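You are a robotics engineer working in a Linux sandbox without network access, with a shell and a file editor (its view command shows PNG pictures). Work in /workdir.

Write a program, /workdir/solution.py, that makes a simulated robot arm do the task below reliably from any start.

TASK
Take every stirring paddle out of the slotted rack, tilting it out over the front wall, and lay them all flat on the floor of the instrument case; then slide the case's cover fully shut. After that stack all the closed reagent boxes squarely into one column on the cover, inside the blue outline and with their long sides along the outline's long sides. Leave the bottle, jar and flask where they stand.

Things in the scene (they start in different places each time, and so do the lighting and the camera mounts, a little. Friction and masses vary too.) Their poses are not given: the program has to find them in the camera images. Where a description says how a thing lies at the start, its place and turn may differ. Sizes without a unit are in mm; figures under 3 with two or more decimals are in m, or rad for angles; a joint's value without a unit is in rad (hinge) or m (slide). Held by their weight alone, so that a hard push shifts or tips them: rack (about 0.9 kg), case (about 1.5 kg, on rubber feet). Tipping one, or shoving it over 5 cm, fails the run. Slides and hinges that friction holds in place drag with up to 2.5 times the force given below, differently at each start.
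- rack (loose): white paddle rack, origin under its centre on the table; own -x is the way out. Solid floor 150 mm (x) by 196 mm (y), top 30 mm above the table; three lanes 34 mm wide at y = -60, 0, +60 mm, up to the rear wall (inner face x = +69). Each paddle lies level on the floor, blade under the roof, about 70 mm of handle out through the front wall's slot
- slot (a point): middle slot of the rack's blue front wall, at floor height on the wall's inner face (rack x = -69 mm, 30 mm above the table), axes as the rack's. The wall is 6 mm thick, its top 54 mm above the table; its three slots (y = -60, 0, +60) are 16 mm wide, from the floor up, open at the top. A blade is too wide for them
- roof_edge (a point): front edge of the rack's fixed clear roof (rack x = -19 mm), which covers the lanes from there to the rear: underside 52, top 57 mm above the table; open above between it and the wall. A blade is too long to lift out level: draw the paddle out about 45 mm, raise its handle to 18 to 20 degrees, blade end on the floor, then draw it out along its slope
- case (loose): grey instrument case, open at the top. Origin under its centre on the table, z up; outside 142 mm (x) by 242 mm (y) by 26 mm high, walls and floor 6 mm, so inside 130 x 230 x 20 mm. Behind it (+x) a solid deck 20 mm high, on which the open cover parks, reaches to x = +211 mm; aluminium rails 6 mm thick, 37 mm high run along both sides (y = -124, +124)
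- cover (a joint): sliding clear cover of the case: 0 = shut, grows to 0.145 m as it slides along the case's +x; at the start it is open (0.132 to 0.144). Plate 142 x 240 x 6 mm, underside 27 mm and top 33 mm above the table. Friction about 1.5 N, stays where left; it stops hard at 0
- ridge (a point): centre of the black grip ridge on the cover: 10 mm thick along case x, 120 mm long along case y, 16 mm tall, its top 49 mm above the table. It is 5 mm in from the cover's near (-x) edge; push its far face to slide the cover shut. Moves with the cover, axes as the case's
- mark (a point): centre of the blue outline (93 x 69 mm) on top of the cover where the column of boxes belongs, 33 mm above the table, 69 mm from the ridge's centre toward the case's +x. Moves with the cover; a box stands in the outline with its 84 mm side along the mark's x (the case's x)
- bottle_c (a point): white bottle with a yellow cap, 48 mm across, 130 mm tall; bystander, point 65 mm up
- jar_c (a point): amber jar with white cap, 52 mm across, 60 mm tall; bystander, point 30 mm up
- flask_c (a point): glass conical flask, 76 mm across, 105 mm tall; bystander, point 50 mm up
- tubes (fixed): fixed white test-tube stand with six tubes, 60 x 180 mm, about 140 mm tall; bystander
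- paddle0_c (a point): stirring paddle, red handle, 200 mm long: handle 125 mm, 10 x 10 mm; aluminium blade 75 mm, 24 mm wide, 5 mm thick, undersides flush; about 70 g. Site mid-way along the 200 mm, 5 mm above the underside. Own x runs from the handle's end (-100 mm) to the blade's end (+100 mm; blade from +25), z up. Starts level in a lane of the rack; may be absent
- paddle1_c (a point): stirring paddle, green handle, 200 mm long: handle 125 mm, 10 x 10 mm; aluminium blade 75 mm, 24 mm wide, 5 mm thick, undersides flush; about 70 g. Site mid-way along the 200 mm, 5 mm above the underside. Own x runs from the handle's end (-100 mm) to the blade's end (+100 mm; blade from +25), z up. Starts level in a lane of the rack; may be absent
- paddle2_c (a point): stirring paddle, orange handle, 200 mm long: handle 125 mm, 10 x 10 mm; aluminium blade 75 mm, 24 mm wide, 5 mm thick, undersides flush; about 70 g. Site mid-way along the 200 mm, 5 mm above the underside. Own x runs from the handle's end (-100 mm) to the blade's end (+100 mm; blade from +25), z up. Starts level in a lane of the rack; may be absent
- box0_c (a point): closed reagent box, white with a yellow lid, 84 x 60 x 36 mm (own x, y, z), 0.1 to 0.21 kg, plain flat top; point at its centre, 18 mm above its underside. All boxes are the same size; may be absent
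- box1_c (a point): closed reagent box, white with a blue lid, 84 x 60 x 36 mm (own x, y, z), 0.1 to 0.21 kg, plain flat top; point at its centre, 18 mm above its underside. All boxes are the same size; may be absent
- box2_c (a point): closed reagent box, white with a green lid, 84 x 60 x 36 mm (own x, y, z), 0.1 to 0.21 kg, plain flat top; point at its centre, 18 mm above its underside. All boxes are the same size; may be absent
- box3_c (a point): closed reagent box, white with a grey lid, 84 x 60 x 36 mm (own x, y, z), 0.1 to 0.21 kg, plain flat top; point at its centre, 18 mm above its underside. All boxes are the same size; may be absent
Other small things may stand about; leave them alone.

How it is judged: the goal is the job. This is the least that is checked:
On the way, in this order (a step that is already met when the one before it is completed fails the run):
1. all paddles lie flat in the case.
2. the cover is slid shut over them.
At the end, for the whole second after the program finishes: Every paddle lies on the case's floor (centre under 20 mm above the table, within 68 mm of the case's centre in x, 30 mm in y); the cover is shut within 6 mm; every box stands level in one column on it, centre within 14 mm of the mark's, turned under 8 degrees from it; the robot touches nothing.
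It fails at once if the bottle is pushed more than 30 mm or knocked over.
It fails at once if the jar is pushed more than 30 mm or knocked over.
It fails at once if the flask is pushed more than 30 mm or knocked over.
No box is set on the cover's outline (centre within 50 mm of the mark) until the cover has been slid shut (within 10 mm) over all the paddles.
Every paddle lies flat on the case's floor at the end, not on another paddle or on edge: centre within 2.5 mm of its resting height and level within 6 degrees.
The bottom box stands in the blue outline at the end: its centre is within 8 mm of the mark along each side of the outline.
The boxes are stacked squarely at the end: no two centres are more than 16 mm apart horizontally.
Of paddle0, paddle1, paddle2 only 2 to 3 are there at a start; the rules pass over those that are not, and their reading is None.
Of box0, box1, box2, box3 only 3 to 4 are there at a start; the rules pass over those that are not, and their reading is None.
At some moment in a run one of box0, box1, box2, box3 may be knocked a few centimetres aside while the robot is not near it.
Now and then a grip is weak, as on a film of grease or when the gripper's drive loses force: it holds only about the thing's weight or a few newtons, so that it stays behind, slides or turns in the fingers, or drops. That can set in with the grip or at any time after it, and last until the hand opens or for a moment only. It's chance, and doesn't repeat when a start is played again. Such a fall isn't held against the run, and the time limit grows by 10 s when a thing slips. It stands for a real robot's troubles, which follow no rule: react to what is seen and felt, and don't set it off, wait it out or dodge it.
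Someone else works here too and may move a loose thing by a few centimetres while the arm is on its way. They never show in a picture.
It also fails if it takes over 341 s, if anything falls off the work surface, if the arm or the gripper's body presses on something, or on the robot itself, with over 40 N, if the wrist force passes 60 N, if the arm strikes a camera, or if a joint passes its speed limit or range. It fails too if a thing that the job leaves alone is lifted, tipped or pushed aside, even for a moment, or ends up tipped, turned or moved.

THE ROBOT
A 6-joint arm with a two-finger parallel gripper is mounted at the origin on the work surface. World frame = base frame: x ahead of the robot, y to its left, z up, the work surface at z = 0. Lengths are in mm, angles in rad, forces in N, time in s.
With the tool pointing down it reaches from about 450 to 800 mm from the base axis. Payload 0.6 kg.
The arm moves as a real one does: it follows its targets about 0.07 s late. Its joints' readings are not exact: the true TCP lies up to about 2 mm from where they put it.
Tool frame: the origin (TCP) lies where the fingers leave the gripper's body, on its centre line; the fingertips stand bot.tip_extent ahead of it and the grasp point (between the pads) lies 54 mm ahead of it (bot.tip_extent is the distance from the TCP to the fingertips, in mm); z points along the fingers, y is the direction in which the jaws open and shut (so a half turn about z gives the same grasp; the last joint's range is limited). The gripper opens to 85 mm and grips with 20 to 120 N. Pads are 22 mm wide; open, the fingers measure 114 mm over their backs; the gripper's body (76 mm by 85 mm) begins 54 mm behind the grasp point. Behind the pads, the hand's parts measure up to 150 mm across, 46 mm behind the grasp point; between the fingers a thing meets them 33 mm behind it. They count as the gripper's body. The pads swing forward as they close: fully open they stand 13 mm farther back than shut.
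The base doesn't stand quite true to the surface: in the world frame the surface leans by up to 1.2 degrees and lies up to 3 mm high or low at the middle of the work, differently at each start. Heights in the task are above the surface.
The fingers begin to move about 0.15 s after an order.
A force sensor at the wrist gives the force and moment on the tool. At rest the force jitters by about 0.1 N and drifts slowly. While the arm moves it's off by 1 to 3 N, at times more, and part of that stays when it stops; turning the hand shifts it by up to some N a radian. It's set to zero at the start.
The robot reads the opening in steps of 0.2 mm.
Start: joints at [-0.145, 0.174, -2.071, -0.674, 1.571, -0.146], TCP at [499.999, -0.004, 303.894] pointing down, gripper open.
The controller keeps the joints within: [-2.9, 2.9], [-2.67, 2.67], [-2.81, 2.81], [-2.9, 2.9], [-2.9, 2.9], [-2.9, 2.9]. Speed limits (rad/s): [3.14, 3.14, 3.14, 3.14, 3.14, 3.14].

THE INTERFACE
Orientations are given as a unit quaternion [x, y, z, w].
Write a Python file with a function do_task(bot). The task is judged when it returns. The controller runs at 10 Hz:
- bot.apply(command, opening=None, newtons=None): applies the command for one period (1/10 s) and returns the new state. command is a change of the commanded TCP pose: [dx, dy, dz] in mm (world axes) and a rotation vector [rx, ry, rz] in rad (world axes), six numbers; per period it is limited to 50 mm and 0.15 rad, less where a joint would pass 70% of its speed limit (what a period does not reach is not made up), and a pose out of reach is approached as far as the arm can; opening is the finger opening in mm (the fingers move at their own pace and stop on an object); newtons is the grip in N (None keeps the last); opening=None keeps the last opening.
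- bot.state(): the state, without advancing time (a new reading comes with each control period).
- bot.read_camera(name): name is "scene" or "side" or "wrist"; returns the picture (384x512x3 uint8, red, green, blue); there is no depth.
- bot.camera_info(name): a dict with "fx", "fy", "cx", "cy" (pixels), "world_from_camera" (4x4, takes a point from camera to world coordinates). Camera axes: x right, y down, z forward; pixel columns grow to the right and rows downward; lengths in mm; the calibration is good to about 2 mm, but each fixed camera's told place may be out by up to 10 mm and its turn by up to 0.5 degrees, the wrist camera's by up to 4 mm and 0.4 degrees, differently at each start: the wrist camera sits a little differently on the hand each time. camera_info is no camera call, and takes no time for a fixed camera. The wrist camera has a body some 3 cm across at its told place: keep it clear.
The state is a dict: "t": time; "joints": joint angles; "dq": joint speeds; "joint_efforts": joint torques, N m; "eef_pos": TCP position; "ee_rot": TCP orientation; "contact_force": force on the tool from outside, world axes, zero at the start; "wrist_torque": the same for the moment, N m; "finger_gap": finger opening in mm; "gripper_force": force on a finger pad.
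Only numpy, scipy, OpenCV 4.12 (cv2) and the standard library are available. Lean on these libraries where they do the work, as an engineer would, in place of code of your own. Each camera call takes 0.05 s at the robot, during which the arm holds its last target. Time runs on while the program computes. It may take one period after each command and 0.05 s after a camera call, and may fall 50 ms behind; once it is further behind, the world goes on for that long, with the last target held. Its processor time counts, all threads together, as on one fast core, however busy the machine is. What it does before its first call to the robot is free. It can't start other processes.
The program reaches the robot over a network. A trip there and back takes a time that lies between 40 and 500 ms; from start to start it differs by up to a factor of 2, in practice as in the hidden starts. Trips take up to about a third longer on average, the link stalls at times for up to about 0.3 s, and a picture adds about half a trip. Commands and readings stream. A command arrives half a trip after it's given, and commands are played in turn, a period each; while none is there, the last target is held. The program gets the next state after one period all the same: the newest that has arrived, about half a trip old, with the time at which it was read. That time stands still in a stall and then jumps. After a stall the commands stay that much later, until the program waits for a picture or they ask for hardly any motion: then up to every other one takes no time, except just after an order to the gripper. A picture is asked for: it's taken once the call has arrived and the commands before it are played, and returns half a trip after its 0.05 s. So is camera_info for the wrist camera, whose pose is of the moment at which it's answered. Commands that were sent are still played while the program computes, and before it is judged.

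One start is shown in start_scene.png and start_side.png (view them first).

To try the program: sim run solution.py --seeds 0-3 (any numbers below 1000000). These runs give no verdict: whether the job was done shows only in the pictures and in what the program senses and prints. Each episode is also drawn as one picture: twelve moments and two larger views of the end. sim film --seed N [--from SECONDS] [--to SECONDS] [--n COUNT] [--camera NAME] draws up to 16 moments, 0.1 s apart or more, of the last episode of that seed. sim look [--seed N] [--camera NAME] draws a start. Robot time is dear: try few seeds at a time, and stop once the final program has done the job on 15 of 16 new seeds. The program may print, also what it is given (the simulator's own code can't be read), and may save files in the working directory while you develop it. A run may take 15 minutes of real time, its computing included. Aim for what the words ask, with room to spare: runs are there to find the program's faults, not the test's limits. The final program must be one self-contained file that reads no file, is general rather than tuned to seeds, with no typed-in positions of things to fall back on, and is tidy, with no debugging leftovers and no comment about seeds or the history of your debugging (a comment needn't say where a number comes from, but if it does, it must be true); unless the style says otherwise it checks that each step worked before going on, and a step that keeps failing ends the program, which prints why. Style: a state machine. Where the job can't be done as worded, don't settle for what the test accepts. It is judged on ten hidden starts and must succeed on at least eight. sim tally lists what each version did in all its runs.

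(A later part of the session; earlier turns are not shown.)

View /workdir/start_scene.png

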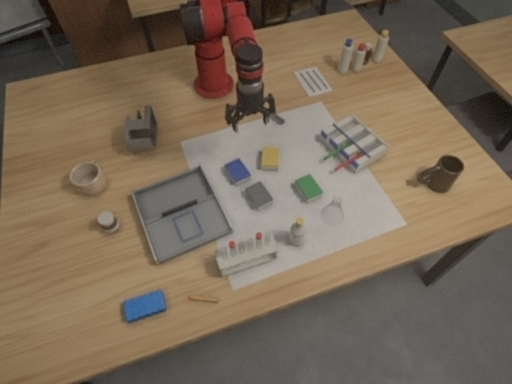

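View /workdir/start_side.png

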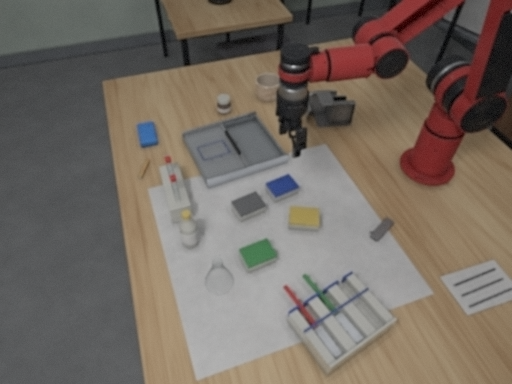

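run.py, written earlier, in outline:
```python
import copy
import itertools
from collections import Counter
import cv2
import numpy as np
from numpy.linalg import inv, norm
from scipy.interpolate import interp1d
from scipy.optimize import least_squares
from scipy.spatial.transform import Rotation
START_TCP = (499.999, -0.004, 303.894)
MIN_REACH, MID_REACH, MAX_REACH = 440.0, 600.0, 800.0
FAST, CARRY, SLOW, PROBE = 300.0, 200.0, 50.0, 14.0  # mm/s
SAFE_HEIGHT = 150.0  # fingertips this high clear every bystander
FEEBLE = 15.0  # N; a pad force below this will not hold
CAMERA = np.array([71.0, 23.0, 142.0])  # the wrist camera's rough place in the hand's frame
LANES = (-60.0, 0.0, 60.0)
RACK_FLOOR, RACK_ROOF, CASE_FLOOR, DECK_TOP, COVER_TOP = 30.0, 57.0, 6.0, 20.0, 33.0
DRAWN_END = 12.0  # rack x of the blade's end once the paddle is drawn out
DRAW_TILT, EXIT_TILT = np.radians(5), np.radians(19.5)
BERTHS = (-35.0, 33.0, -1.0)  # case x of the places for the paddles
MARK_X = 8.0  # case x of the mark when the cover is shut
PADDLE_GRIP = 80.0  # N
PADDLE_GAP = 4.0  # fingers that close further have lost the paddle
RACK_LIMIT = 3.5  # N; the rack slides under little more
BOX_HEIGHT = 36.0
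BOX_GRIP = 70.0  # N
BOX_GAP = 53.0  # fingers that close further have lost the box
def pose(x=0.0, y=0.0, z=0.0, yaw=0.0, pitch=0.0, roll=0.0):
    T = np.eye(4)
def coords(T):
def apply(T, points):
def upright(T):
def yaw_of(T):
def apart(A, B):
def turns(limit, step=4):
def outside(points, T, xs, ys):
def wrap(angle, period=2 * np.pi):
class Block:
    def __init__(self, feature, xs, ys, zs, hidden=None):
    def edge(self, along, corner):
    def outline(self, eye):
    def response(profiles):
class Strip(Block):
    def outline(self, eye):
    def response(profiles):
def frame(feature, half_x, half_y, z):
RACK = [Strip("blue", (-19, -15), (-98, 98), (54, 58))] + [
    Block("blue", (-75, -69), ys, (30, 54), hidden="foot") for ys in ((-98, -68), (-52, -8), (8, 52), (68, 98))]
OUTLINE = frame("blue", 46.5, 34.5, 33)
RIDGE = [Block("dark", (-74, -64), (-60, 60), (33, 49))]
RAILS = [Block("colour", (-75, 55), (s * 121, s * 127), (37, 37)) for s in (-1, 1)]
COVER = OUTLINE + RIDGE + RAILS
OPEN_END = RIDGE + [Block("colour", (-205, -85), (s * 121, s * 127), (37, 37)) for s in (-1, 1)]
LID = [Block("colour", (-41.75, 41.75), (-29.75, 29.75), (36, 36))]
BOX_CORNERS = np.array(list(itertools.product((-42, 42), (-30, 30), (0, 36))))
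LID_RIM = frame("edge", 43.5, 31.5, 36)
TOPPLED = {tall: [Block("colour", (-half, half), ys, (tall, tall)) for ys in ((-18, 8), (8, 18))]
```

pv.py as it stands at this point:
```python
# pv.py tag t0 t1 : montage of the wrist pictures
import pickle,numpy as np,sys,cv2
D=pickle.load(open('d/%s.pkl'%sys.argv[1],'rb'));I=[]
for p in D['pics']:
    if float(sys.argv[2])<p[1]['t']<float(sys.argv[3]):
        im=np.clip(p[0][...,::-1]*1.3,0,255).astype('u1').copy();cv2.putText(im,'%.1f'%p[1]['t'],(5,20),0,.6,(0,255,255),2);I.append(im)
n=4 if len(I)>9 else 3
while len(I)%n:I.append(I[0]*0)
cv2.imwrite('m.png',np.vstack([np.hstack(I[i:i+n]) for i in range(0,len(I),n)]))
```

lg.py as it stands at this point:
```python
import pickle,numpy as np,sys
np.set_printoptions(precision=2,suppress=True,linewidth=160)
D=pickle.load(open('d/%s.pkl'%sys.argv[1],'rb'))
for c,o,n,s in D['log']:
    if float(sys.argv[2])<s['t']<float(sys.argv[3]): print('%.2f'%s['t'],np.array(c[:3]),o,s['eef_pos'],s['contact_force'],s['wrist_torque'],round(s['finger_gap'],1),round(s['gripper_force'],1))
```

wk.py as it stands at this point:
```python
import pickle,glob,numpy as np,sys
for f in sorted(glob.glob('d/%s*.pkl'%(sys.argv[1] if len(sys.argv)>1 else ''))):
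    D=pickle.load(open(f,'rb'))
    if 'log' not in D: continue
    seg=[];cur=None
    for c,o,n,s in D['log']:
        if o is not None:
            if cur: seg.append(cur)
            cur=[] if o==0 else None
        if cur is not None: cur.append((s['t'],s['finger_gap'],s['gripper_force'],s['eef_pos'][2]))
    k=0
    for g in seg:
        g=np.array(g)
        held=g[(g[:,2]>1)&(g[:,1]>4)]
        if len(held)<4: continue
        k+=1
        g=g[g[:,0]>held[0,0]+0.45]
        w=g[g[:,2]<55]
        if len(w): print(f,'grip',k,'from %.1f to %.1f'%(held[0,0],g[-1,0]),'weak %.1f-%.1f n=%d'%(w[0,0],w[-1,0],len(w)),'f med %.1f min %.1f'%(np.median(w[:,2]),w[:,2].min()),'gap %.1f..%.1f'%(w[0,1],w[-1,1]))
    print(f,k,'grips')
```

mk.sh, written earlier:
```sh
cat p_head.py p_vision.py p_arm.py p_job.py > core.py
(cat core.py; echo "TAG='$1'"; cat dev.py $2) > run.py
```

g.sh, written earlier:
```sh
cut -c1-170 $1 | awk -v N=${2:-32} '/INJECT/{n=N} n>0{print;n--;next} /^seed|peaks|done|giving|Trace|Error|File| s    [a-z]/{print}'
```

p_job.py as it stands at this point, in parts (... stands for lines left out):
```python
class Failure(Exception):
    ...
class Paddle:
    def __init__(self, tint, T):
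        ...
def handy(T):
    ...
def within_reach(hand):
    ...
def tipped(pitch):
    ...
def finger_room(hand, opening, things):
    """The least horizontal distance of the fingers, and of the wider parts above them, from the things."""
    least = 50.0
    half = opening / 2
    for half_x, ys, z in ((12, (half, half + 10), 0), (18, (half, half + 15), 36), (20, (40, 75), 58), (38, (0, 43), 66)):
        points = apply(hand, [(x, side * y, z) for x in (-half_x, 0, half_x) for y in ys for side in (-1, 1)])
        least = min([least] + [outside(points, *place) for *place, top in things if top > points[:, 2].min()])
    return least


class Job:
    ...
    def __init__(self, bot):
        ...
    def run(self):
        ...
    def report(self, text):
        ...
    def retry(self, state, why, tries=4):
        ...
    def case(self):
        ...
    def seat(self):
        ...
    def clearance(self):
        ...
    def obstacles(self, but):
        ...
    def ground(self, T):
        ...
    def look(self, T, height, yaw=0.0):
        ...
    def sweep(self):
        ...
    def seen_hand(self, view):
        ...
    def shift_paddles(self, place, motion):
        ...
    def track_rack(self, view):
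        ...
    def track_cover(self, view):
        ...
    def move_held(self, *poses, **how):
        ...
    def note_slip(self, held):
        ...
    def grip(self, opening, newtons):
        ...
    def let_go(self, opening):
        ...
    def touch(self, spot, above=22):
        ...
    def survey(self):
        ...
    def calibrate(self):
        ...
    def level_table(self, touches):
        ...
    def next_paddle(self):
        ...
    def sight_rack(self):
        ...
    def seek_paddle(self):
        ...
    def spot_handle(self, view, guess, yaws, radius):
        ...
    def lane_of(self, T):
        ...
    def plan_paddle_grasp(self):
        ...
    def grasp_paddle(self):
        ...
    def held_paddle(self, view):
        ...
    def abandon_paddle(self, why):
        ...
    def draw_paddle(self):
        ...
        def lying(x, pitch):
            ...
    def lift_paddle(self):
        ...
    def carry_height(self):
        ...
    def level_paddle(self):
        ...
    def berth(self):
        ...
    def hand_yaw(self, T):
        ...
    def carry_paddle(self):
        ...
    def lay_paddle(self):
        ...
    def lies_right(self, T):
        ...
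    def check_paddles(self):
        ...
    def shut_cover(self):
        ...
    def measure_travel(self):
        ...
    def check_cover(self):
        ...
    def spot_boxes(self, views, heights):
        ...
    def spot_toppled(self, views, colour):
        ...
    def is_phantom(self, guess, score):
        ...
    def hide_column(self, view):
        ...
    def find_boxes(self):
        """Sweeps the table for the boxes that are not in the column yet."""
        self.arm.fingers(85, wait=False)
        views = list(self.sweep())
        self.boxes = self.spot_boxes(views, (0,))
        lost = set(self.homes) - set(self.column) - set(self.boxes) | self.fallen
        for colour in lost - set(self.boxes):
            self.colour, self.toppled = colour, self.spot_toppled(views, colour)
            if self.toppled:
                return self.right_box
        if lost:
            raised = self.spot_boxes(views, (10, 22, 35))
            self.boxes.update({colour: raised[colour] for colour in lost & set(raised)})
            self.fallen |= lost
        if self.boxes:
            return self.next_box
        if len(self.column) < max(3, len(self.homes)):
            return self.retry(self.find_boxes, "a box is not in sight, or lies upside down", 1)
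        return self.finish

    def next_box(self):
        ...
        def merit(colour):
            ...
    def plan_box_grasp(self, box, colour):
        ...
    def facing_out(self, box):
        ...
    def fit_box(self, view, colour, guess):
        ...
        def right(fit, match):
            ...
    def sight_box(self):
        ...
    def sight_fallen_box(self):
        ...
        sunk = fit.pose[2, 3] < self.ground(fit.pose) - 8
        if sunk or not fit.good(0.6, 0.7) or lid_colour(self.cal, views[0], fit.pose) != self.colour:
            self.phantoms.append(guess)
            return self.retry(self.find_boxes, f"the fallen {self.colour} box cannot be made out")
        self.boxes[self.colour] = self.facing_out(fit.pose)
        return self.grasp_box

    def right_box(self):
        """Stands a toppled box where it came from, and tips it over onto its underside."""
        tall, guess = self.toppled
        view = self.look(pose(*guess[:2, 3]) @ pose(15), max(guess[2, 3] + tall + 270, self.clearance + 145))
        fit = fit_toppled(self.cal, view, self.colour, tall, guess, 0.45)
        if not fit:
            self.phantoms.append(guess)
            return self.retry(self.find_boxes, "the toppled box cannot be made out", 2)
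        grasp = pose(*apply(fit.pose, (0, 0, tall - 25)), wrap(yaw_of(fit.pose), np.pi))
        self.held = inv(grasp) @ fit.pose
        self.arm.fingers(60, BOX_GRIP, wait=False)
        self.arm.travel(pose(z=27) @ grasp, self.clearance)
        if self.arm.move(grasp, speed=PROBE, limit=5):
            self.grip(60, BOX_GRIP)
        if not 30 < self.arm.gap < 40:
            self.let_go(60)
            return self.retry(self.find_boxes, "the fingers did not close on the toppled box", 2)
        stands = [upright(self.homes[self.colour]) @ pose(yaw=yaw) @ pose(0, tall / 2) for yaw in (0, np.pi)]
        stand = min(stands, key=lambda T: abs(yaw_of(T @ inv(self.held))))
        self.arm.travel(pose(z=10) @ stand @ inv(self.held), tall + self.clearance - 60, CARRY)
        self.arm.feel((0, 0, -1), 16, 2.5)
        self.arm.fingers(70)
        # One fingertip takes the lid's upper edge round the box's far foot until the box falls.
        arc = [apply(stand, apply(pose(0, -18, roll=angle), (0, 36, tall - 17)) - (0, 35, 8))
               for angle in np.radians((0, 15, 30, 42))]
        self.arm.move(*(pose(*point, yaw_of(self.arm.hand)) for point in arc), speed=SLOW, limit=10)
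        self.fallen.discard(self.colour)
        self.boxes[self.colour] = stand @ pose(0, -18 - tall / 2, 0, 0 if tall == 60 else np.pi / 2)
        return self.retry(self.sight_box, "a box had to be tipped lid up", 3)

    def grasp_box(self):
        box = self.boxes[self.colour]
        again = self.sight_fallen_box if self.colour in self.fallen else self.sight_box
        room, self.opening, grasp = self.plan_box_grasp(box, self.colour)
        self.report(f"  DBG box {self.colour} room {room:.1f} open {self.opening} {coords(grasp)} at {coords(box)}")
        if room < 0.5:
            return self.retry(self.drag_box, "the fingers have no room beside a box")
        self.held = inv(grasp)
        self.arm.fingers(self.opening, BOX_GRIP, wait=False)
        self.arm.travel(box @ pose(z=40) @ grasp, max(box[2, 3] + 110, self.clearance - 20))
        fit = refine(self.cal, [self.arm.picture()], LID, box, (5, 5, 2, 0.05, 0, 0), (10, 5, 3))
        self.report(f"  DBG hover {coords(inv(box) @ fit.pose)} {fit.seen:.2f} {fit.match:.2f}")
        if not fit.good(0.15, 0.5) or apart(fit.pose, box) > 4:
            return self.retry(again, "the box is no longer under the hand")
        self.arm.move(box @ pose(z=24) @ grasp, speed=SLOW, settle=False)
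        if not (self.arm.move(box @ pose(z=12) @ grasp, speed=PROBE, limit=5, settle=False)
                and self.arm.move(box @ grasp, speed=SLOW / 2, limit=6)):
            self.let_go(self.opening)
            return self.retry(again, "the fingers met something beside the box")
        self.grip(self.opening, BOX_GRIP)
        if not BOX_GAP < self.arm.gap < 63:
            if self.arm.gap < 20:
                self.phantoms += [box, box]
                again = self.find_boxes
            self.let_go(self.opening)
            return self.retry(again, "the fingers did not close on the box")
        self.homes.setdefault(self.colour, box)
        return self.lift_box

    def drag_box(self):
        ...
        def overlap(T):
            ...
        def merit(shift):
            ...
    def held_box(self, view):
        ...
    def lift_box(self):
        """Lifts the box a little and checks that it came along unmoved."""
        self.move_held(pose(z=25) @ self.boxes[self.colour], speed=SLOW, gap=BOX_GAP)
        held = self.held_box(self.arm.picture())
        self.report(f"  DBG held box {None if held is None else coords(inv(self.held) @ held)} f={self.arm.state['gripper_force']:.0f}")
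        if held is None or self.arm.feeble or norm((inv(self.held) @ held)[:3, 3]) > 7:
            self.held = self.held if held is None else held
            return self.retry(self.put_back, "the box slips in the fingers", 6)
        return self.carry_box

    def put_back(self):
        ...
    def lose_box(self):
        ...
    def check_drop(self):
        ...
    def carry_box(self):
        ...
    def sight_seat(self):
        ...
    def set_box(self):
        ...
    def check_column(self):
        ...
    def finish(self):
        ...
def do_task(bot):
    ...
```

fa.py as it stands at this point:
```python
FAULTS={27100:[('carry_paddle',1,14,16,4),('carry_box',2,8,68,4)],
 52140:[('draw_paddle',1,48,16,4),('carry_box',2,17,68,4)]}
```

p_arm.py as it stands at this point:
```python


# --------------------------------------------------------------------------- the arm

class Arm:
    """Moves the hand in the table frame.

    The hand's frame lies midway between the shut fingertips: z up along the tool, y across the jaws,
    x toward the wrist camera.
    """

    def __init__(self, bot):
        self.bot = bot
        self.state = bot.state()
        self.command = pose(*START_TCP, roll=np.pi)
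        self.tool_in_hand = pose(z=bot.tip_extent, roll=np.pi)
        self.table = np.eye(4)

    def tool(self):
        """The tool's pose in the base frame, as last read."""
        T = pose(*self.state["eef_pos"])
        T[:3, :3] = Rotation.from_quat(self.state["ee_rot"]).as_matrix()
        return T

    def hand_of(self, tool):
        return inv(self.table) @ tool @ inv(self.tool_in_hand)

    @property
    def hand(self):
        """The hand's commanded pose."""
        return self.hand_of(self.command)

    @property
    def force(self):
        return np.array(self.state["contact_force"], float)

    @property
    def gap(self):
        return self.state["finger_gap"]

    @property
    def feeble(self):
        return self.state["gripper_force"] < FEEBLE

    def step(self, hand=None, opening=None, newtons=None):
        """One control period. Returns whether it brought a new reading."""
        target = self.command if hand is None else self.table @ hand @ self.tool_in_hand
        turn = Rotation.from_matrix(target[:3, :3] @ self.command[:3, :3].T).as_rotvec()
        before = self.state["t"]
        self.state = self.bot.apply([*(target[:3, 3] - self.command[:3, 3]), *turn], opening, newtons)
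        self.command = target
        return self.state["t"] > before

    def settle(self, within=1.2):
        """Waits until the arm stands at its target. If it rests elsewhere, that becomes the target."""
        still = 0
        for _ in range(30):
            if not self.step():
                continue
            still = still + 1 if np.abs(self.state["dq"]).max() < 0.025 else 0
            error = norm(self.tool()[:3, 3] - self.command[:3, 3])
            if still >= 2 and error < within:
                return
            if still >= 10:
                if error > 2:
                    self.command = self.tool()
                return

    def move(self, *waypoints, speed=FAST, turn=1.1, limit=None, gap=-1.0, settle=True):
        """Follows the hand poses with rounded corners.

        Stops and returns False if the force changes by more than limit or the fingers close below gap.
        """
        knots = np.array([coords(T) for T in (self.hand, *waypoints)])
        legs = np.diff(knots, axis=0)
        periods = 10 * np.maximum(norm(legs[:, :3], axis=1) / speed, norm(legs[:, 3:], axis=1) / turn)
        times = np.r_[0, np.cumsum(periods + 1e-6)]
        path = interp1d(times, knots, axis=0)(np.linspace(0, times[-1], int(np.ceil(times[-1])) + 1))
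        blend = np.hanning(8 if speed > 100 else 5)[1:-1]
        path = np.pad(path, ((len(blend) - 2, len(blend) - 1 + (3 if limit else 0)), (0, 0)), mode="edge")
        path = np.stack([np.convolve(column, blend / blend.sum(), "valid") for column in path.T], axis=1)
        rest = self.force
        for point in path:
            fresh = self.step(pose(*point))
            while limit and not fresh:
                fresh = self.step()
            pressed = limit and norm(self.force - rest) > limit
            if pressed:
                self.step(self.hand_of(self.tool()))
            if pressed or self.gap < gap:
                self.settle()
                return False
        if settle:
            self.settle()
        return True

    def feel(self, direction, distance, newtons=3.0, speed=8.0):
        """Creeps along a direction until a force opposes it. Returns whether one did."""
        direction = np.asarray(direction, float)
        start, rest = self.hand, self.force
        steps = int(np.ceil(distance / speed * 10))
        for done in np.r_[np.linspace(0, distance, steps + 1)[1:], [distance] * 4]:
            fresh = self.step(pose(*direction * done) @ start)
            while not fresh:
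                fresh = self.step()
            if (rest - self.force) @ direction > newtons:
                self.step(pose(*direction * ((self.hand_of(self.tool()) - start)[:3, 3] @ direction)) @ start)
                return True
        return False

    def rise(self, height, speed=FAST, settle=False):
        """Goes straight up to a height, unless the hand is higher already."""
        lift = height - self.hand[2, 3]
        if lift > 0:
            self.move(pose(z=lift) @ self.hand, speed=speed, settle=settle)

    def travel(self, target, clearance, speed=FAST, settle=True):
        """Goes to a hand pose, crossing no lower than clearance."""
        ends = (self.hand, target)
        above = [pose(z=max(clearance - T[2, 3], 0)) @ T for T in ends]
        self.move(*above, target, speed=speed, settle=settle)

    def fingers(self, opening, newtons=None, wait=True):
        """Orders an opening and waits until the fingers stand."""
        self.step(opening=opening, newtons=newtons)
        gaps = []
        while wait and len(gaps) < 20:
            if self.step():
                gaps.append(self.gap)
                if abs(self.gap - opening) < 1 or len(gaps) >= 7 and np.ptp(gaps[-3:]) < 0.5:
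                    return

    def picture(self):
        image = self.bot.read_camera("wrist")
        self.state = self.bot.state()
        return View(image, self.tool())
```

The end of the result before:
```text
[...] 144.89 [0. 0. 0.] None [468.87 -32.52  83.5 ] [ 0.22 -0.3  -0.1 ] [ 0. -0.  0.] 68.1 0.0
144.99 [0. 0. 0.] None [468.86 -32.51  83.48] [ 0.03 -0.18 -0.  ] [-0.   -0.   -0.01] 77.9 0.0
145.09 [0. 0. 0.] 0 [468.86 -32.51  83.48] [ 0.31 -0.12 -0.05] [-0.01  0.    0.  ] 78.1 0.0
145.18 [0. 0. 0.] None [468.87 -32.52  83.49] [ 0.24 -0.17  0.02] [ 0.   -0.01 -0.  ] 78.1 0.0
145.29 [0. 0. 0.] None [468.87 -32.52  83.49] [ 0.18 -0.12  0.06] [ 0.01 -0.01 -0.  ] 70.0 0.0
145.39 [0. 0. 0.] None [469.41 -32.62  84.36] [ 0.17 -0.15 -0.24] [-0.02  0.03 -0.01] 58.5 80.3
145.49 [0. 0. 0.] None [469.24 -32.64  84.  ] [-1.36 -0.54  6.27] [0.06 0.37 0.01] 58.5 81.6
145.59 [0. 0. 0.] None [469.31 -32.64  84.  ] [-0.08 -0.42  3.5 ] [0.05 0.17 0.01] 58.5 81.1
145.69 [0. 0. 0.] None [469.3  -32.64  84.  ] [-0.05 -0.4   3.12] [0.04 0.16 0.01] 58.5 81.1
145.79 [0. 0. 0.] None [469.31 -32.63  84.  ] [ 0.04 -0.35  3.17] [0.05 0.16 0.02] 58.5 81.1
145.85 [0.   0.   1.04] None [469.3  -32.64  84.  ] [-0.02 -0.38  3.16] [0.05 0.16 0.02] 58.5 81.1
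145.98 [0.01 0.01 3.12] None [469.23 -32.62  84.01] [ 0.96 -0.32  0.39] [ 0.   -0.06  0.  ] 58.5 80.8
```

```bash
cd /workdir; python3 - <<'E'
j=open('p_job.py').read()
def rep(a,b,n=1):
    global j
    assert j.count(a)==n,(a,j.count(a))
    j=j.replace(a,b)
a=j.index("        stands = [upright(self.homes");b=j.index("    def grasp_box(self):")
j=j[:a]+'''        return self.tip_box

    def tip_box(self):
        """Takes a toppled box to where one came from, tilts it past its balance and lets it fall lid up."""
        tall, things = self.toppled[0], self.obstacles(self.colour)

        def tilted(stand):
            return stand @ pose(0, -18, 8, roll=0.7) @ pose(0, 18) @ inv(self.held)

        def merit(stand):
            hand = tilted(stand)
            wrist = norm(apply(hand, (0, 0, 250))[:2])
            return abs(yaw_of(hand)) < 2.2, min(finger_room(hand, 50, things), 30) - abs(wrist - MID_REACH) / 8

        stand = max((pose(*home[:2, 3], 0, yaw_of(home) + yaw) @ pose(0, tall / 2)
                     for home in self.homes.values() for yaw in np.radians((0, 90, 180, 270))), key=merit)
        self.arm.travel(pose(z=45) @ stand @ inv(self.held), tall + self.clearance - 60, CARRY)
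        self.arm.move(pose(z=20) @ tilted(stand), tilted(stand), speed=SLOW, turn=0.5)
        self.arm.feel((0, 0, -1), 14, 2.5)
        self.arm.fingers(50)
        self.arm.move(self.arm.hand @ pose(z=45), speed=SLOW, settle=False)
        self.arm.fingers(85, wait=False)
        self.fallen.discard(self.colour)
        self.boxes[self.colour] = stand @ pose(0, -tall / 2, 0, 0 if tall == 60 else np.pi / 2)
        return self.retry(self.sight_box, "a box had to be tipped lid up", 3)

'''+j[b:]
rep('''"""Stands a toppled box where it came from, and tips it over onto its underside."""''','''"""Grips a box that lies on its side or stands on its end, by its lid and its underside."""''')
rep("def right_box","def grasp_toppled_box");rep("self.right_box","self.grasp_toppled_box")
rep("((12, (half, half + 10), 0), (18, (half, half + 15), 36), (20, (40, 75), 58), (38, (0, 43), 66)):","levels:")
rep('''    half = opening / 2
''','''    half = opening / 2
    levels = ((12, (half, half + 10), 0), (18, (half, half + 15), 36), (20, (40, 75), 58), (38, (0, 43), 66),
              (45, (0, 45), 120))
''')
rep("self.move_held(pose(z=25) @ self.boxes[self.colour], speed=SLOW, gap=BOX_GAP)","self.move_held(pose(z=32) @ self.boxes[self.colour], speed=1.3 * SLOW)")
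open('p_job.py','w').write(j)
E
cat > fa.py <<'E'
FAULTS={27100:[('carry_paddle',2,8,16,4),('carry_box',2,8,68,4)],
 52140:[('draw_paddle',1,48,16,4),('carry_box',2,17,68,4)]}
E
sh mk.sh g "fa.py inj.py"; python3 -c "import run" && sim run run.py --seeds 6 > g1.txt; sh g.sh g1.txt 30 | grep -v "DBG spot"
```

```text
seed 6: ran (269.42 s, 8.33 s of it while the program computed)
  peaks (forces smoothed over 0.04 s; joint_speed as a share of its limit): {'wrist_N': 26.44, 'joint_speed': 0.48}; upsets: ['box0 knocked at 21.8 s']
      66.3 s    the grip is feeble: gripping again
       INJECT at 78.9667
      81.5 s    the paddle has dropped
      81.5 s  seek_paddle
      86.8 s    DBG seek [482.43  61.92  33.34   1.4    0.07   0.  ] 1.00 0.96 [13, 3]
      86.8 s  grasp_paddle
      90.0 s    DBG hover [-0.03 -1.88  0.   -0.01  0.    0.  ] 0.60 0.89 open 30 x -46
      93.4 s  lift_paddle
      95.3 s    the paddle caught or slipped as it was lifted
      95.3 s  seek_paddle
     101.3 s    DBG seek [481.16  61.88  33.65   1.41   0.04   0.  ] 1.00 0.93 [15, 2]
     101.3 s  grasp_paddle
     104.7 s    DBG hover [-0.02 -2.03  0.   -0.01  0.    0.  ] 0.62 0.94 open 30 x -46
     108.5 s  lift_paddle
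     110.4 s  level_paddle
     111.6 s    DBG held [ 0.05 -0.55  0.06 -0.   -0.   -0.  ] f=80 gap=7.2
     111.6 s  carry_paddle
     114.4 s    DBG held [ 1.   -0.16  0.1  -0.   -0.07  0.  ] f=80 gap=7.2
     114.4 s    DBG cover [ 0.68 -0.2  -0.  ] 0.55 0.84 13.3
     114.4 s  lay_paddle
     118.4 s    DBG laid at 2.1
     119.4 s  check_paddles
     121.4 s    DBG cover [-1.05  0.19  0.  ] 0.63 0.78 10.3
     121.4 s    DBG lies [-34.23  -1.33   6.     1.57   0.     0.  ] 1.00 1.00 blade 1.00 1.00
     121.4 s    DBG lies [34.4  -1.13  6.    1.57  0.    0.  ] 1.00 0.94 blade 1.00 1.00
     121.4 s  next_paddle
     121.4 s  shut_cover
     124.1 s    DBG cover [-0.63 -0.32 -0.  ] 0.88 0.88 13.4
     132.4 s    DBG stop 1.0
     133.4 s  check_cover
     136.4 s    DBG cover [-2.3   0.49 -0.  ] 0.76 0.92 14.6
     136.4 s    the cover is open 0.0 mm
     169.5 s    the grip is feeble: gripping again
     172.0 s    the box slips in the fingers
       INJECT at 185.8417
     188.8 s    the box has dropped
     188.8 s  check_drop
     188.8 s  check_column
     190.4 s    DBG cover [0.51 0.24 0.  ] 0.97 0.94 16.7
     190.4 s    DBG column (array([0.38, 0.93, 0.  , 0.  , 0.  , 0.  ]), 1.0, 0.76, np.float64(10.8))
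     190.4 s  find_boxes
     202.6 s    the fingers have no room beside a box
     267.9 s    the cover is open 0.0 mm
     267.9 s  done: 2 paddles in the shut case, 4 boxes stacked on it
seed 6 drawn, picture: /workdir/pics/film_33_6.png
```

```bash
cd /workdir; awk '$1>188 && $1<232' g1.txt | cut -c1-160; python3 pv.py g_27100 187 225;  python3 lg.py g_27100 92 95.3|cut -c1-130;python3 wk.py g_27100
```

View /workdir/m.png

```text
     188.8 s    the box has dropped
     188.8 s  check_drop
     188.8 s  check_column
     190.4 s    DBG cover [0.51 0.24 0.  ] 0.97 0.94 16.7
     190.4 s    DBG column (array([0.38, 0.93, 0.  , 0.  , 0.  , 0.  ]), 1.0, 0.76, np.float64(10.8))
     190.4 s  find_boxes
     196.1 s    DBG spot grey 0.62 [478.87  -3.71   0.     0.14   0.     0.  ] 1.00 0.91 15.5
     196.1 s    DBG spot grey 0.65 [478.08  -4.47   0.     0.12   0.     0.  ] 1.00 0.97 17.2
     196.1 s    DBG spot blue 0.64 [587.18 -72.58   0.     0.08   0.     0.  ] 1.00 0.99 16.4
     196.1 s    DBG spot yellow 0.60 [651.04 192.74   0.     0.12   0.     0.  ] 1.00 0.99 12.6
     196.1 s    DBG spot yellow 0.66 [651.04 192.83   0.     0.14   0.     0.  ] 1.00 1.00 13.8
     196.1 s    DBG spot grey 0.66 [481.3   -6.6   10.68   0.12  -0.01   0.15] 1.00 0.96 18.0
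     196.1 s    DBG spot blue 0.65 [583.47 -71.18   6.53   0.12   0.1    0.18] 1.00 0.96 18.5
     196.1 s    DBG spot grey 0.67 [484.81 -12.36  19.29   0.11  -0.04   0.1 ] 1.00 0.94 17.8
     196.1 s    DBG spot blue 0.61 [581.93 -75.45  13.35   0.14   0.15   0.14] 1.00 0.97 18.7
     196.1 s    DBG spot grey 0.64 [488.51 -21.73  33.06   0.12  -0.01   0.04] 1.00 0.90 16.3
     196.1 s    DBG spot blue 0.52 [580.64 -82.14  24.25   0.16   0.2    0.08] 1.00 0.88 16.9
     196.1 s    DBG spot grey 0.68 [484.15  -4.71  11.03   0.12  -0.07  -0.02] 1.00 0.97 17.3
     196.1 s    DBG spot blue 0.62 [590.14 -71.95   7.53   0.09  -0.06  -0.02] 1.00 1.00 16.7
     196.1 s    DBG spot yellow 0.58 [652.62 188.27   8.19   0.1   -0.05  -0.05] 1.00 1.00 12.7
     196.1 s    DBG spot grey 0.41 [ 539.62 -150.41   23.3    -1.65    0.04   -0.11] 1.00 0.96 17.4
     196.1 s    DBG spot grey 0.69 [486.24  -5.49  17.12   0.12  -0.03  -0.04] 1.00 1.00 17.7
     196.1 s    DBG spot blue 0.54 [592.37 -69.09  14.43   0.09  -0.1    0.04] 1.00 1.00 16.6
     196.1 s    DBG spot yellow 0.54 [648.03 182.22  19.71   0.14   0.07  -0.09] 1.00 0.97 12.2
     196.1 s    DBG spot grey 0.45 [ 542.27 -146.34   31.95   -1.65    0.08   -0.1 ] 1.00 0.93 17.5
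     196.1 s    DBG spot grey 0.65 [488.58  -3.69  23.03   0.13  -0.03   0.01] 1.00 0.97 17.1
     196.1 s    DBG spot yellow 0.46 [644.5  181.66  30.3    0.17   0.16  -0.02] 1.00 0.90 11.6
     196.1 s    DBG spot grey 0.46 [ 544.38 -143.29   38.74   -1.65    0.11   -0.08] 1.00 0.94 17.5
     196.1 s    DBG spot yellow 0.64 [649.09 194.82   4.39   0.13   0.04   0.04] 1.00 1.00 13.7
     196.1 s    DBG spot grey 0.62 [483.05   1.07  13.07   0.14  -0.01  -0.12] 1.00 0.90 17.2
     196.1 s    DBG spot blue 0.53 [587.72 -72.94   4.64   0.09  -0.01  -0.18] 1.00 1.00 16.4
     196.1 s    DBG spot grey 0.64 [485.08   8.61  23.62   0.13   0.03  -0.07] 1.00 0.94 17.1
     196.1 s    DBG spot yellow 0.61 [646.14 197.35  11.78   0.13   0.1    0.09] 1.00 1.00 13.6
     196.1 s    DBG spot blue 0.52 [589.07 -66.98  11.19   0.12  -0.04  -0.15] 1.00 1.00 16.4
     196.1 s    DBG spot grey 0.64 [488.4   15.72  33.51   0.15  -0.01  -0.03] 1.00 0.91 16.7
     196.1 s    DBG spot yellow 0.54 [643.16 200.99  22.66   0.12   0.16   0.14] 1.00 0.94 12.4
     196.1 s    DBG spot blue 0.47 [592.01 -54.49  26.56   0.17  -0.12  -0.1 ] 1.00 0.88 14.3
     196.1 s  next_box
     196.1 s  sight_fallen_box
     202.6 s    DBG fallen [587.45 -73.26   0.02   0.08   0.     0.01] 1.00 0.93 17.5
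     202.6 s  grasp_box
     202.6 s    DBG box blue room -1.6 open 67 [24.    0.   10.    0.   -0.01  0.  ] at [587.45 -73.26   0.02   0.08   0.     0.01]
     202.6 s    the fingers have no room beside a box
     202.6 s  drag_box
     202.6 s    DBG drag [16.16 19.07] 5.4
     209.0 s  sight_fallen_box
     211.5 s    DBG fallen [603.07 -54.04   0.36   0.08   0.    -0.01] 1.00 1.00 19.5
     211.5 s  grasp_box
     211.5 s    DBG box blue room 9.0 open 78 [ 0.    0.   10.    0.   -0.06  0.  ] at [603.07 -54.04   0.36   0.08   0.    -0.01]
     213.4 s    DBG hover [ 0.06 -0.2  -0.39  0.    0.    0.  ] 1.00 1.00
     217.8 s  lift_box
     219.2 s    DBG held box [ 4.51 -0.4  -1.55 -0.   -0.09 -0.  ] f=81
     219.2 s  carry_box
     221.5 s    DBG held [ 1.71 -0.34 -1.07  0.    0.01  0.  ] f=80 gap=58.5
     221.5 s    DBG top (array([ 0.22, -0.53,  0.  , -0.  ,  0.  ,  0.  ]), 0.35, 0.96, np.float64(18.2))
     221.5 s  set_box
     224.8 s    DBG set 1.8
     225.9 s  check_column
     227.6 s    DBG cover [ 0.66  0.42 -0.  ] 1.00 0.90 15.9
     227.6 s    DBG column (array([0.07, 0.32, 0.  , 0.  , 0.  , 0.  ]), 1.0, 1.0, np.float64(17.8))
     227.6 s  next_box
     227.6 s  sight_box
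     229.4 s  grasp_box
     229.4 s    DBG box grey room 9.0 open 78 [ 0.  0. 10.  0.  0.  0.] at [479.25  -5.02   0.     0.13   0.     0.  ]
     231.2 s    DBG hover [ 0.39 -0.17  0.89  0.    0.    0.  ] 1.00 1.00
92.03 [-0.    0.   -0.34] None [476.14  21.15 113.64] [-0.46 -0.25 -0.26] [ 0.05  0.01 -0.01] 30.0 0.0
92.13 [0. 0. 0.] None [476.13  21.15 112.83] [-1.13  0.4   0.65] [ 0.06  0.13 -0.01] 30.0 0.5
92.22 [0. 0. 0.] None [476.27  21.14 112.83] [-1.26  0.16  0.94] [ 0.07  0.16 -0.03] 30.0 0.6
92.33 [0. 0. 0.] None [476.34  21.14 112.85] [-1.29  0.22  0.51] [ 0.07  0.12 -0.02] 30.0 0.3
92.42 [0. 0. 0.] None [476.39  21.14 112.87] [-1.11  0.2   0.19] [ 0.07  0.12 -0.02] 30.0 0.2
92.53 [0. 0. 0.] None [476.45  21.14 112.89] [-0.9   0.37  0.15] [ 0.08  0.08 -0.01] 30.0 0.2
92.61 [0. 0. 0.] 0 [476.48  21.13 112.91] [-0.93  0.29 -0.04] [ 0.06  0.06 -0.01] 30.0 0.1
92.73 [0. 0. 0.] None [476.49  21.13 112.91] [-0.79  0.17  0.04] [ 0.07  0.07 -0.01] 30.0 0.1
92.83 [0. 0. 0.] None [476.59  21.18 113.17] [-1.82  0.3   3.07] [ 0.1   0.27 -0.03] 24.1 1.5
92.87 [0. 0. 0.] None [476.93  21.17 113.4 ] [-1.41  0.54  3.79] [ 0.12  0.27 -0.04] 18.0 2.2
93.03 [0. 0. 0.] None [477.29  21.09 113.79] [-2.25  0.58  6.32] [ 0.09  0.4  -0.04] 7.2 80.5
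93.12 [0. 0. 0.] None [477.3   21.09 113.8 ] [-2.04  0.35  5.91] [ 0.07  0.35 -0.04] 7.2 80.5
93.20 [0. 0. 0.] None [477.3   21.09 113.79] [-2.21  0.44  5.95] [ 0.09  0.36 -0.04] 7.2 80.5
93.20 [0. 0. 0.] None [477.3   21.09 113.79] [-2.21  0.44  5.95] [ 0.09  0.36 -0.04] 7.2 80.5
93.42 [0. 0. 0.] None [477.29  21.09 113.79] [-2.23  0.49  5.83] [ 0.09  0.36 -0.04] 7.2 80.5
93.52 [ 0.01 -0.    1.16] None [477.3   21.09 113.8 ] [-2.15  0.48  5.89] [ 0.09  0.37 -0.04] 7.2 80.5
93.62 [ 0.03 -0.01  3.48] None [477.29  21.09 113.8 ] [-1.37  0.37  4.26] [ 0.07  0.16 -0.02] 7.2 80.3
93.72 [ 0.04 -0.01  4.64] None [476.58  21.07 113.97] [-0.34  0.12 -0.91] [ 0.05 -0.03 -0.02] 7.2 79.3
93.82 [ 0.02 -0.01 -8.21] None [476.26  21.15 116.76] [-0.37  0.25 -1.18] [ 0.04  0.02 -0.01] 7.2 79.2
93.93 [0. 0. 0.] None [478.01  21.18 122.15] [-0.15  0.37  1.78] [ 0.06 -0.02 -0.01] 7.2 79.2
94.03 [0. 0. 0.] None [475.81  21.02 113.75] [-7.39  2.65 25.29] [-0.03  0.03 -0.04] 7.2 89.0
94.12 [0. 0. 0.] None [476.55  21.08 113.83] [-0.21  0.19  1.54] [ 0.13 -0.14 -0.02] 7.2 80.6
94.22 [0. 0. 0.] None [476.51  21.06 113.87] [-0.89 -0.01  0.69] [ 0.08  0.04 -0.02] 7.2 80.0
94.32 [0. 0. 0.] None [476.51  21.08 113.84] [-0.89 -0.05  0.78] [ 0.05  0.04 -0.  ] 7.2 80.4
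94.43 [0. 0. 0.] 24 [476.51  21.08 113.84] [-1.05 -0.18  1.01] [ 0.04  0.05 -0.01] 7.2 80.4
94.53 [0. 0. 0.] None [476.51  21.09 113.84] [-0.93 -0.04  0.85] [ 0.04  0.04 -0.02] 7.2 80.4
94.62 [0. 0. 0.] None [476.45  21.1  113.75] [-0.72 -0.   -0.57] [ 0.05  0.01 -0.03] 9.7 11.9
94.73 [0. 0. 0.] None [476.47  21.11 113.75] [-0.34 -0.01 -0.25] [ 0.06  0.   -0.01] 23.6 0.0
94.83 [ 0.02 -0.01  1.87] None [476.32  21.16 113.62] [-0.78 -0.21 -0.55] [ 0.06  0.03 -0.02] 23.9 0.0
94.91 [ 0.05 -0.02  5.62] None [476.43  21.1  113.76] [-0.56 -0.02 -0.47] [ 0.05  0.01 -0.02] 23.9 0.0
95.03 [ 0.07 -0.02  7.5 ] None [476.39  21.06 116.37] [-0.56 -0.17 -0.83] [ 0.05  0.02 -0.02] 23.9 0.0
95.13 [ 0.07 -0.02  7.5 ] None [476.63  21.1  122.73] [-0.55 -0.62 -0.05] [ 0.04  0.01 -0.02] 23.9 0.0
95.23 [ 0.05 -0.02  5.62] None [476.89  21.13 130.85] [-0.52  0.05 -0.15] [ 0.06  0.03 -0.  ] 23.9 0.0
d/g_27100.pkl grip 7 from 169.0 to 169.5 weak 169.5-169.5 n=1 f med 8.9 min 8.9 gap 59.9..59.9
d/g_27100.pkl grip 8 from 170.4 to 171.8 weak 170.9-171.8 n=10 f med 1.7 min 0.0 gap 59.9..0.2
d/g_27100.pkl 12 grips
```

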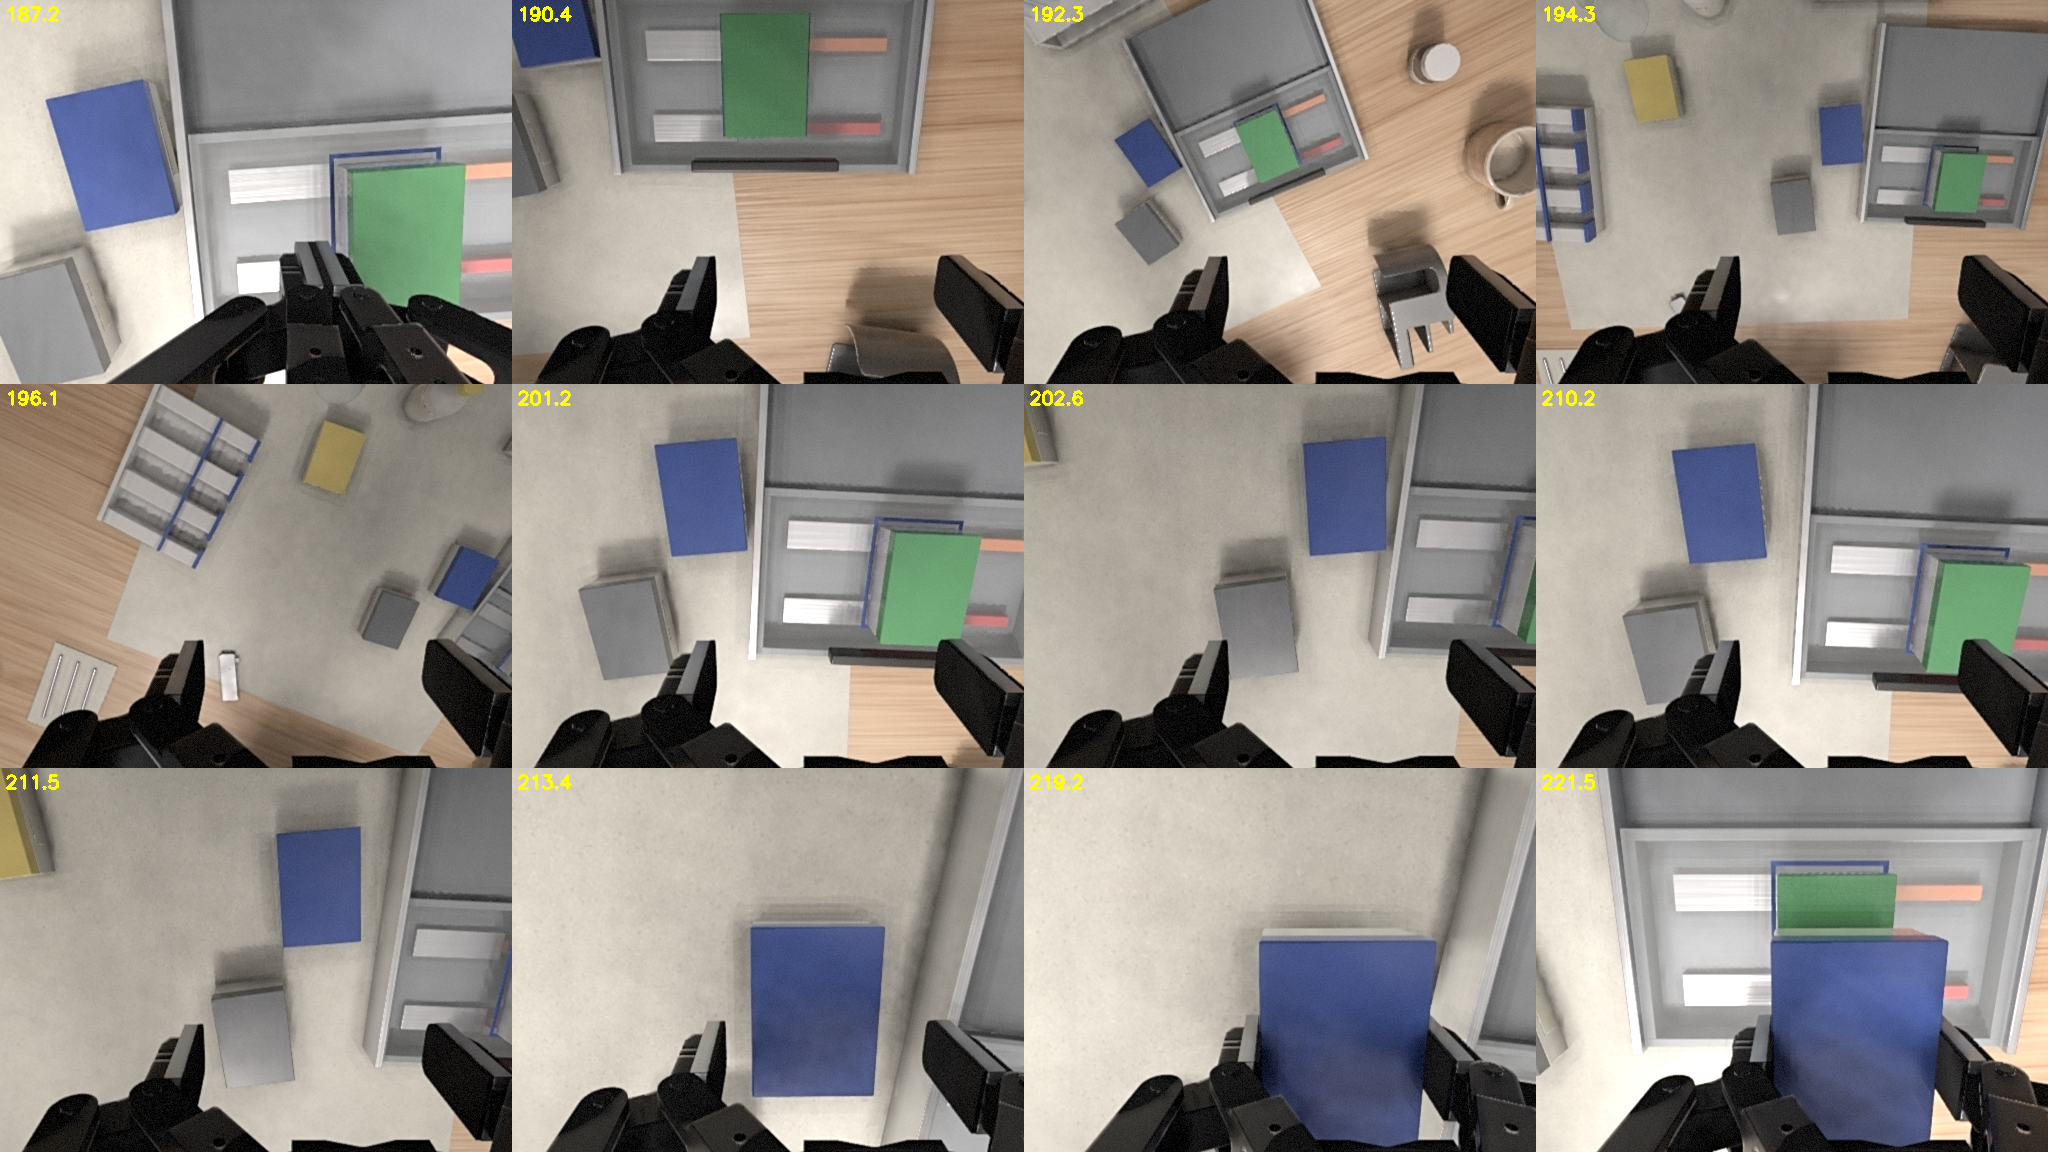

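```bash
cd /workdir; python3 - <<'E'
a=open('p_arm.py').read()
a=a.replace('''            pressed = limit and norm(self.force - rest) > limit
''','''            relief = np.clip(rest[2] - self.force[2], 0, max(rest[2], 0))  # lifting off a support is no collision
            pressed = limit and norm(self.force - rest + (0, 0, relief)) > limit
''')
open('p_arm.py','w').write(a)
E
cat > fa.py <<'E'
FAULTS={27100:[('carry_paddle',1,8,10.0,12),('carry_box',2,8,68,4)]}
E
sh mk.sh g "fa.py inj.py"; python3 -c "import run" && sim run run.py --seeds 6 > g1.txt; sh g.sh g1.txt 30 | grep -v "DBG spot"
```

```text
seed 6: ran (269.22 s, 13.26 s of it while the program computed)
  peaks (forces smoothed over 0.04 s; joint_speed as a share of its limit): {'wrist_N': 26.42, 'joint_speed': 0.48}; upsets: ['box0 knocked at 21.8 s']
       INJECT at 46.825
      50.4 s    the paddle has dropped
      50.4 s  seek_paddle
      56.6 s    DBG seek [565.38  35.94  -0.47   1.48   0.01   0.  ] 1.00 1.00 [13, 3]
      56.6 s  grasp_paddle
      60.0 s    DBG hover [ 0.85 -0.63  0.   -0.01  0.    0.  ] 0.88 1.00 open 30 x -70
      65.3 s  lift_paddle
      67.2 s  level_paddle
      68.3 s    DBG held [-2.   -0.53  0.04 -0.   -0.01 -0.  ] f=81 gap=7.2
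      68.3 s  carry_paddle
      70.9 s    DBG held [-2.   -0.46  0.06  0.   -0.01 -0.  ] f=81 gap=7.2
      70.9 s    DBG cover [ 1.27 -0.08  0.  ] 0.55 0.81 12.6
      70.9 s  lay_paddle
      75.0 s    DBG laid at 1.0
      76.0 s  check_paddles
      77.9 s    DBG cover [-0.63  0.07 -0.  ] 0.62 0.80 10.6
      77.9 s    DBG lies [-34.32  -0.58   6.     1.57   0.     0.  ] 1.00 1.00 blade 1.00 1.00
      77.9 s  next_paddle
      77.9 s  sight_rack
      80.9 s    DBG rack [ 0.09  0.07 -0.  ] 0.85 1.00 0.98 8.3
      80.9 s    DBG lane [-41.38  61.2    0.01] 0.93 0.86
      80.9 s  grasp_paddle
      82.6 s    DBG hover [-0.01 -1.32  0.   -0.01  0.    0.  ] 0.79 0.91 open 30 x -55
      85.8 s  draw_paddle
      92.7 s  level_paddle
     120.5 s    the cover is open 0.0 mm
       INJECT at 155.6583
     158.4 s    the box has dropped
     158.4 s  check_drop
     158.4 s  check_column
     159.9 s    DBG cover [0.24 0.31 0.  ] 1.00 0.86 14.4
     159.9 s    DBG column (array([-13.94,  68.02,   0.  ,  -0.  ,   0.  ,   0.  ]), 1.0, 0.84, np.float64(12.4))
     161.4 s    DBG cover [1.95 0.06 0.  ] 0.88 0.90 16.0
     161.4 s    DBG column None
     163.2 s    DBG cover [ 1.22  0.83 -0.01] 0.87 0.92 17.0
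     163.2 s    DBG column None
     163.2 s    the top box is not on the column
     163.2 s  check_column
     164.8 s    DBG cover [0.63 0.56 0.  ] 0.97 0.91 16.3
     164.8 s    DBG column (array([ 0.32,  1.12,  0.  , -0.  ,  0.  ,  0.  ]), 1.0, 0.79, np.float64(11.5))
     164.8 s  find_boxes
     186.2 s    the fingers did not close on the box
     199.2 s    the fallen grey box cannot be made out
     267.7 s    the cover is open 0.0 mm
     267.7 s  done: 2 paddles in the shut case, 4 boxes stacked on it
seed 6 drawn, picture: /workdir/pics/film_34_6.png
```

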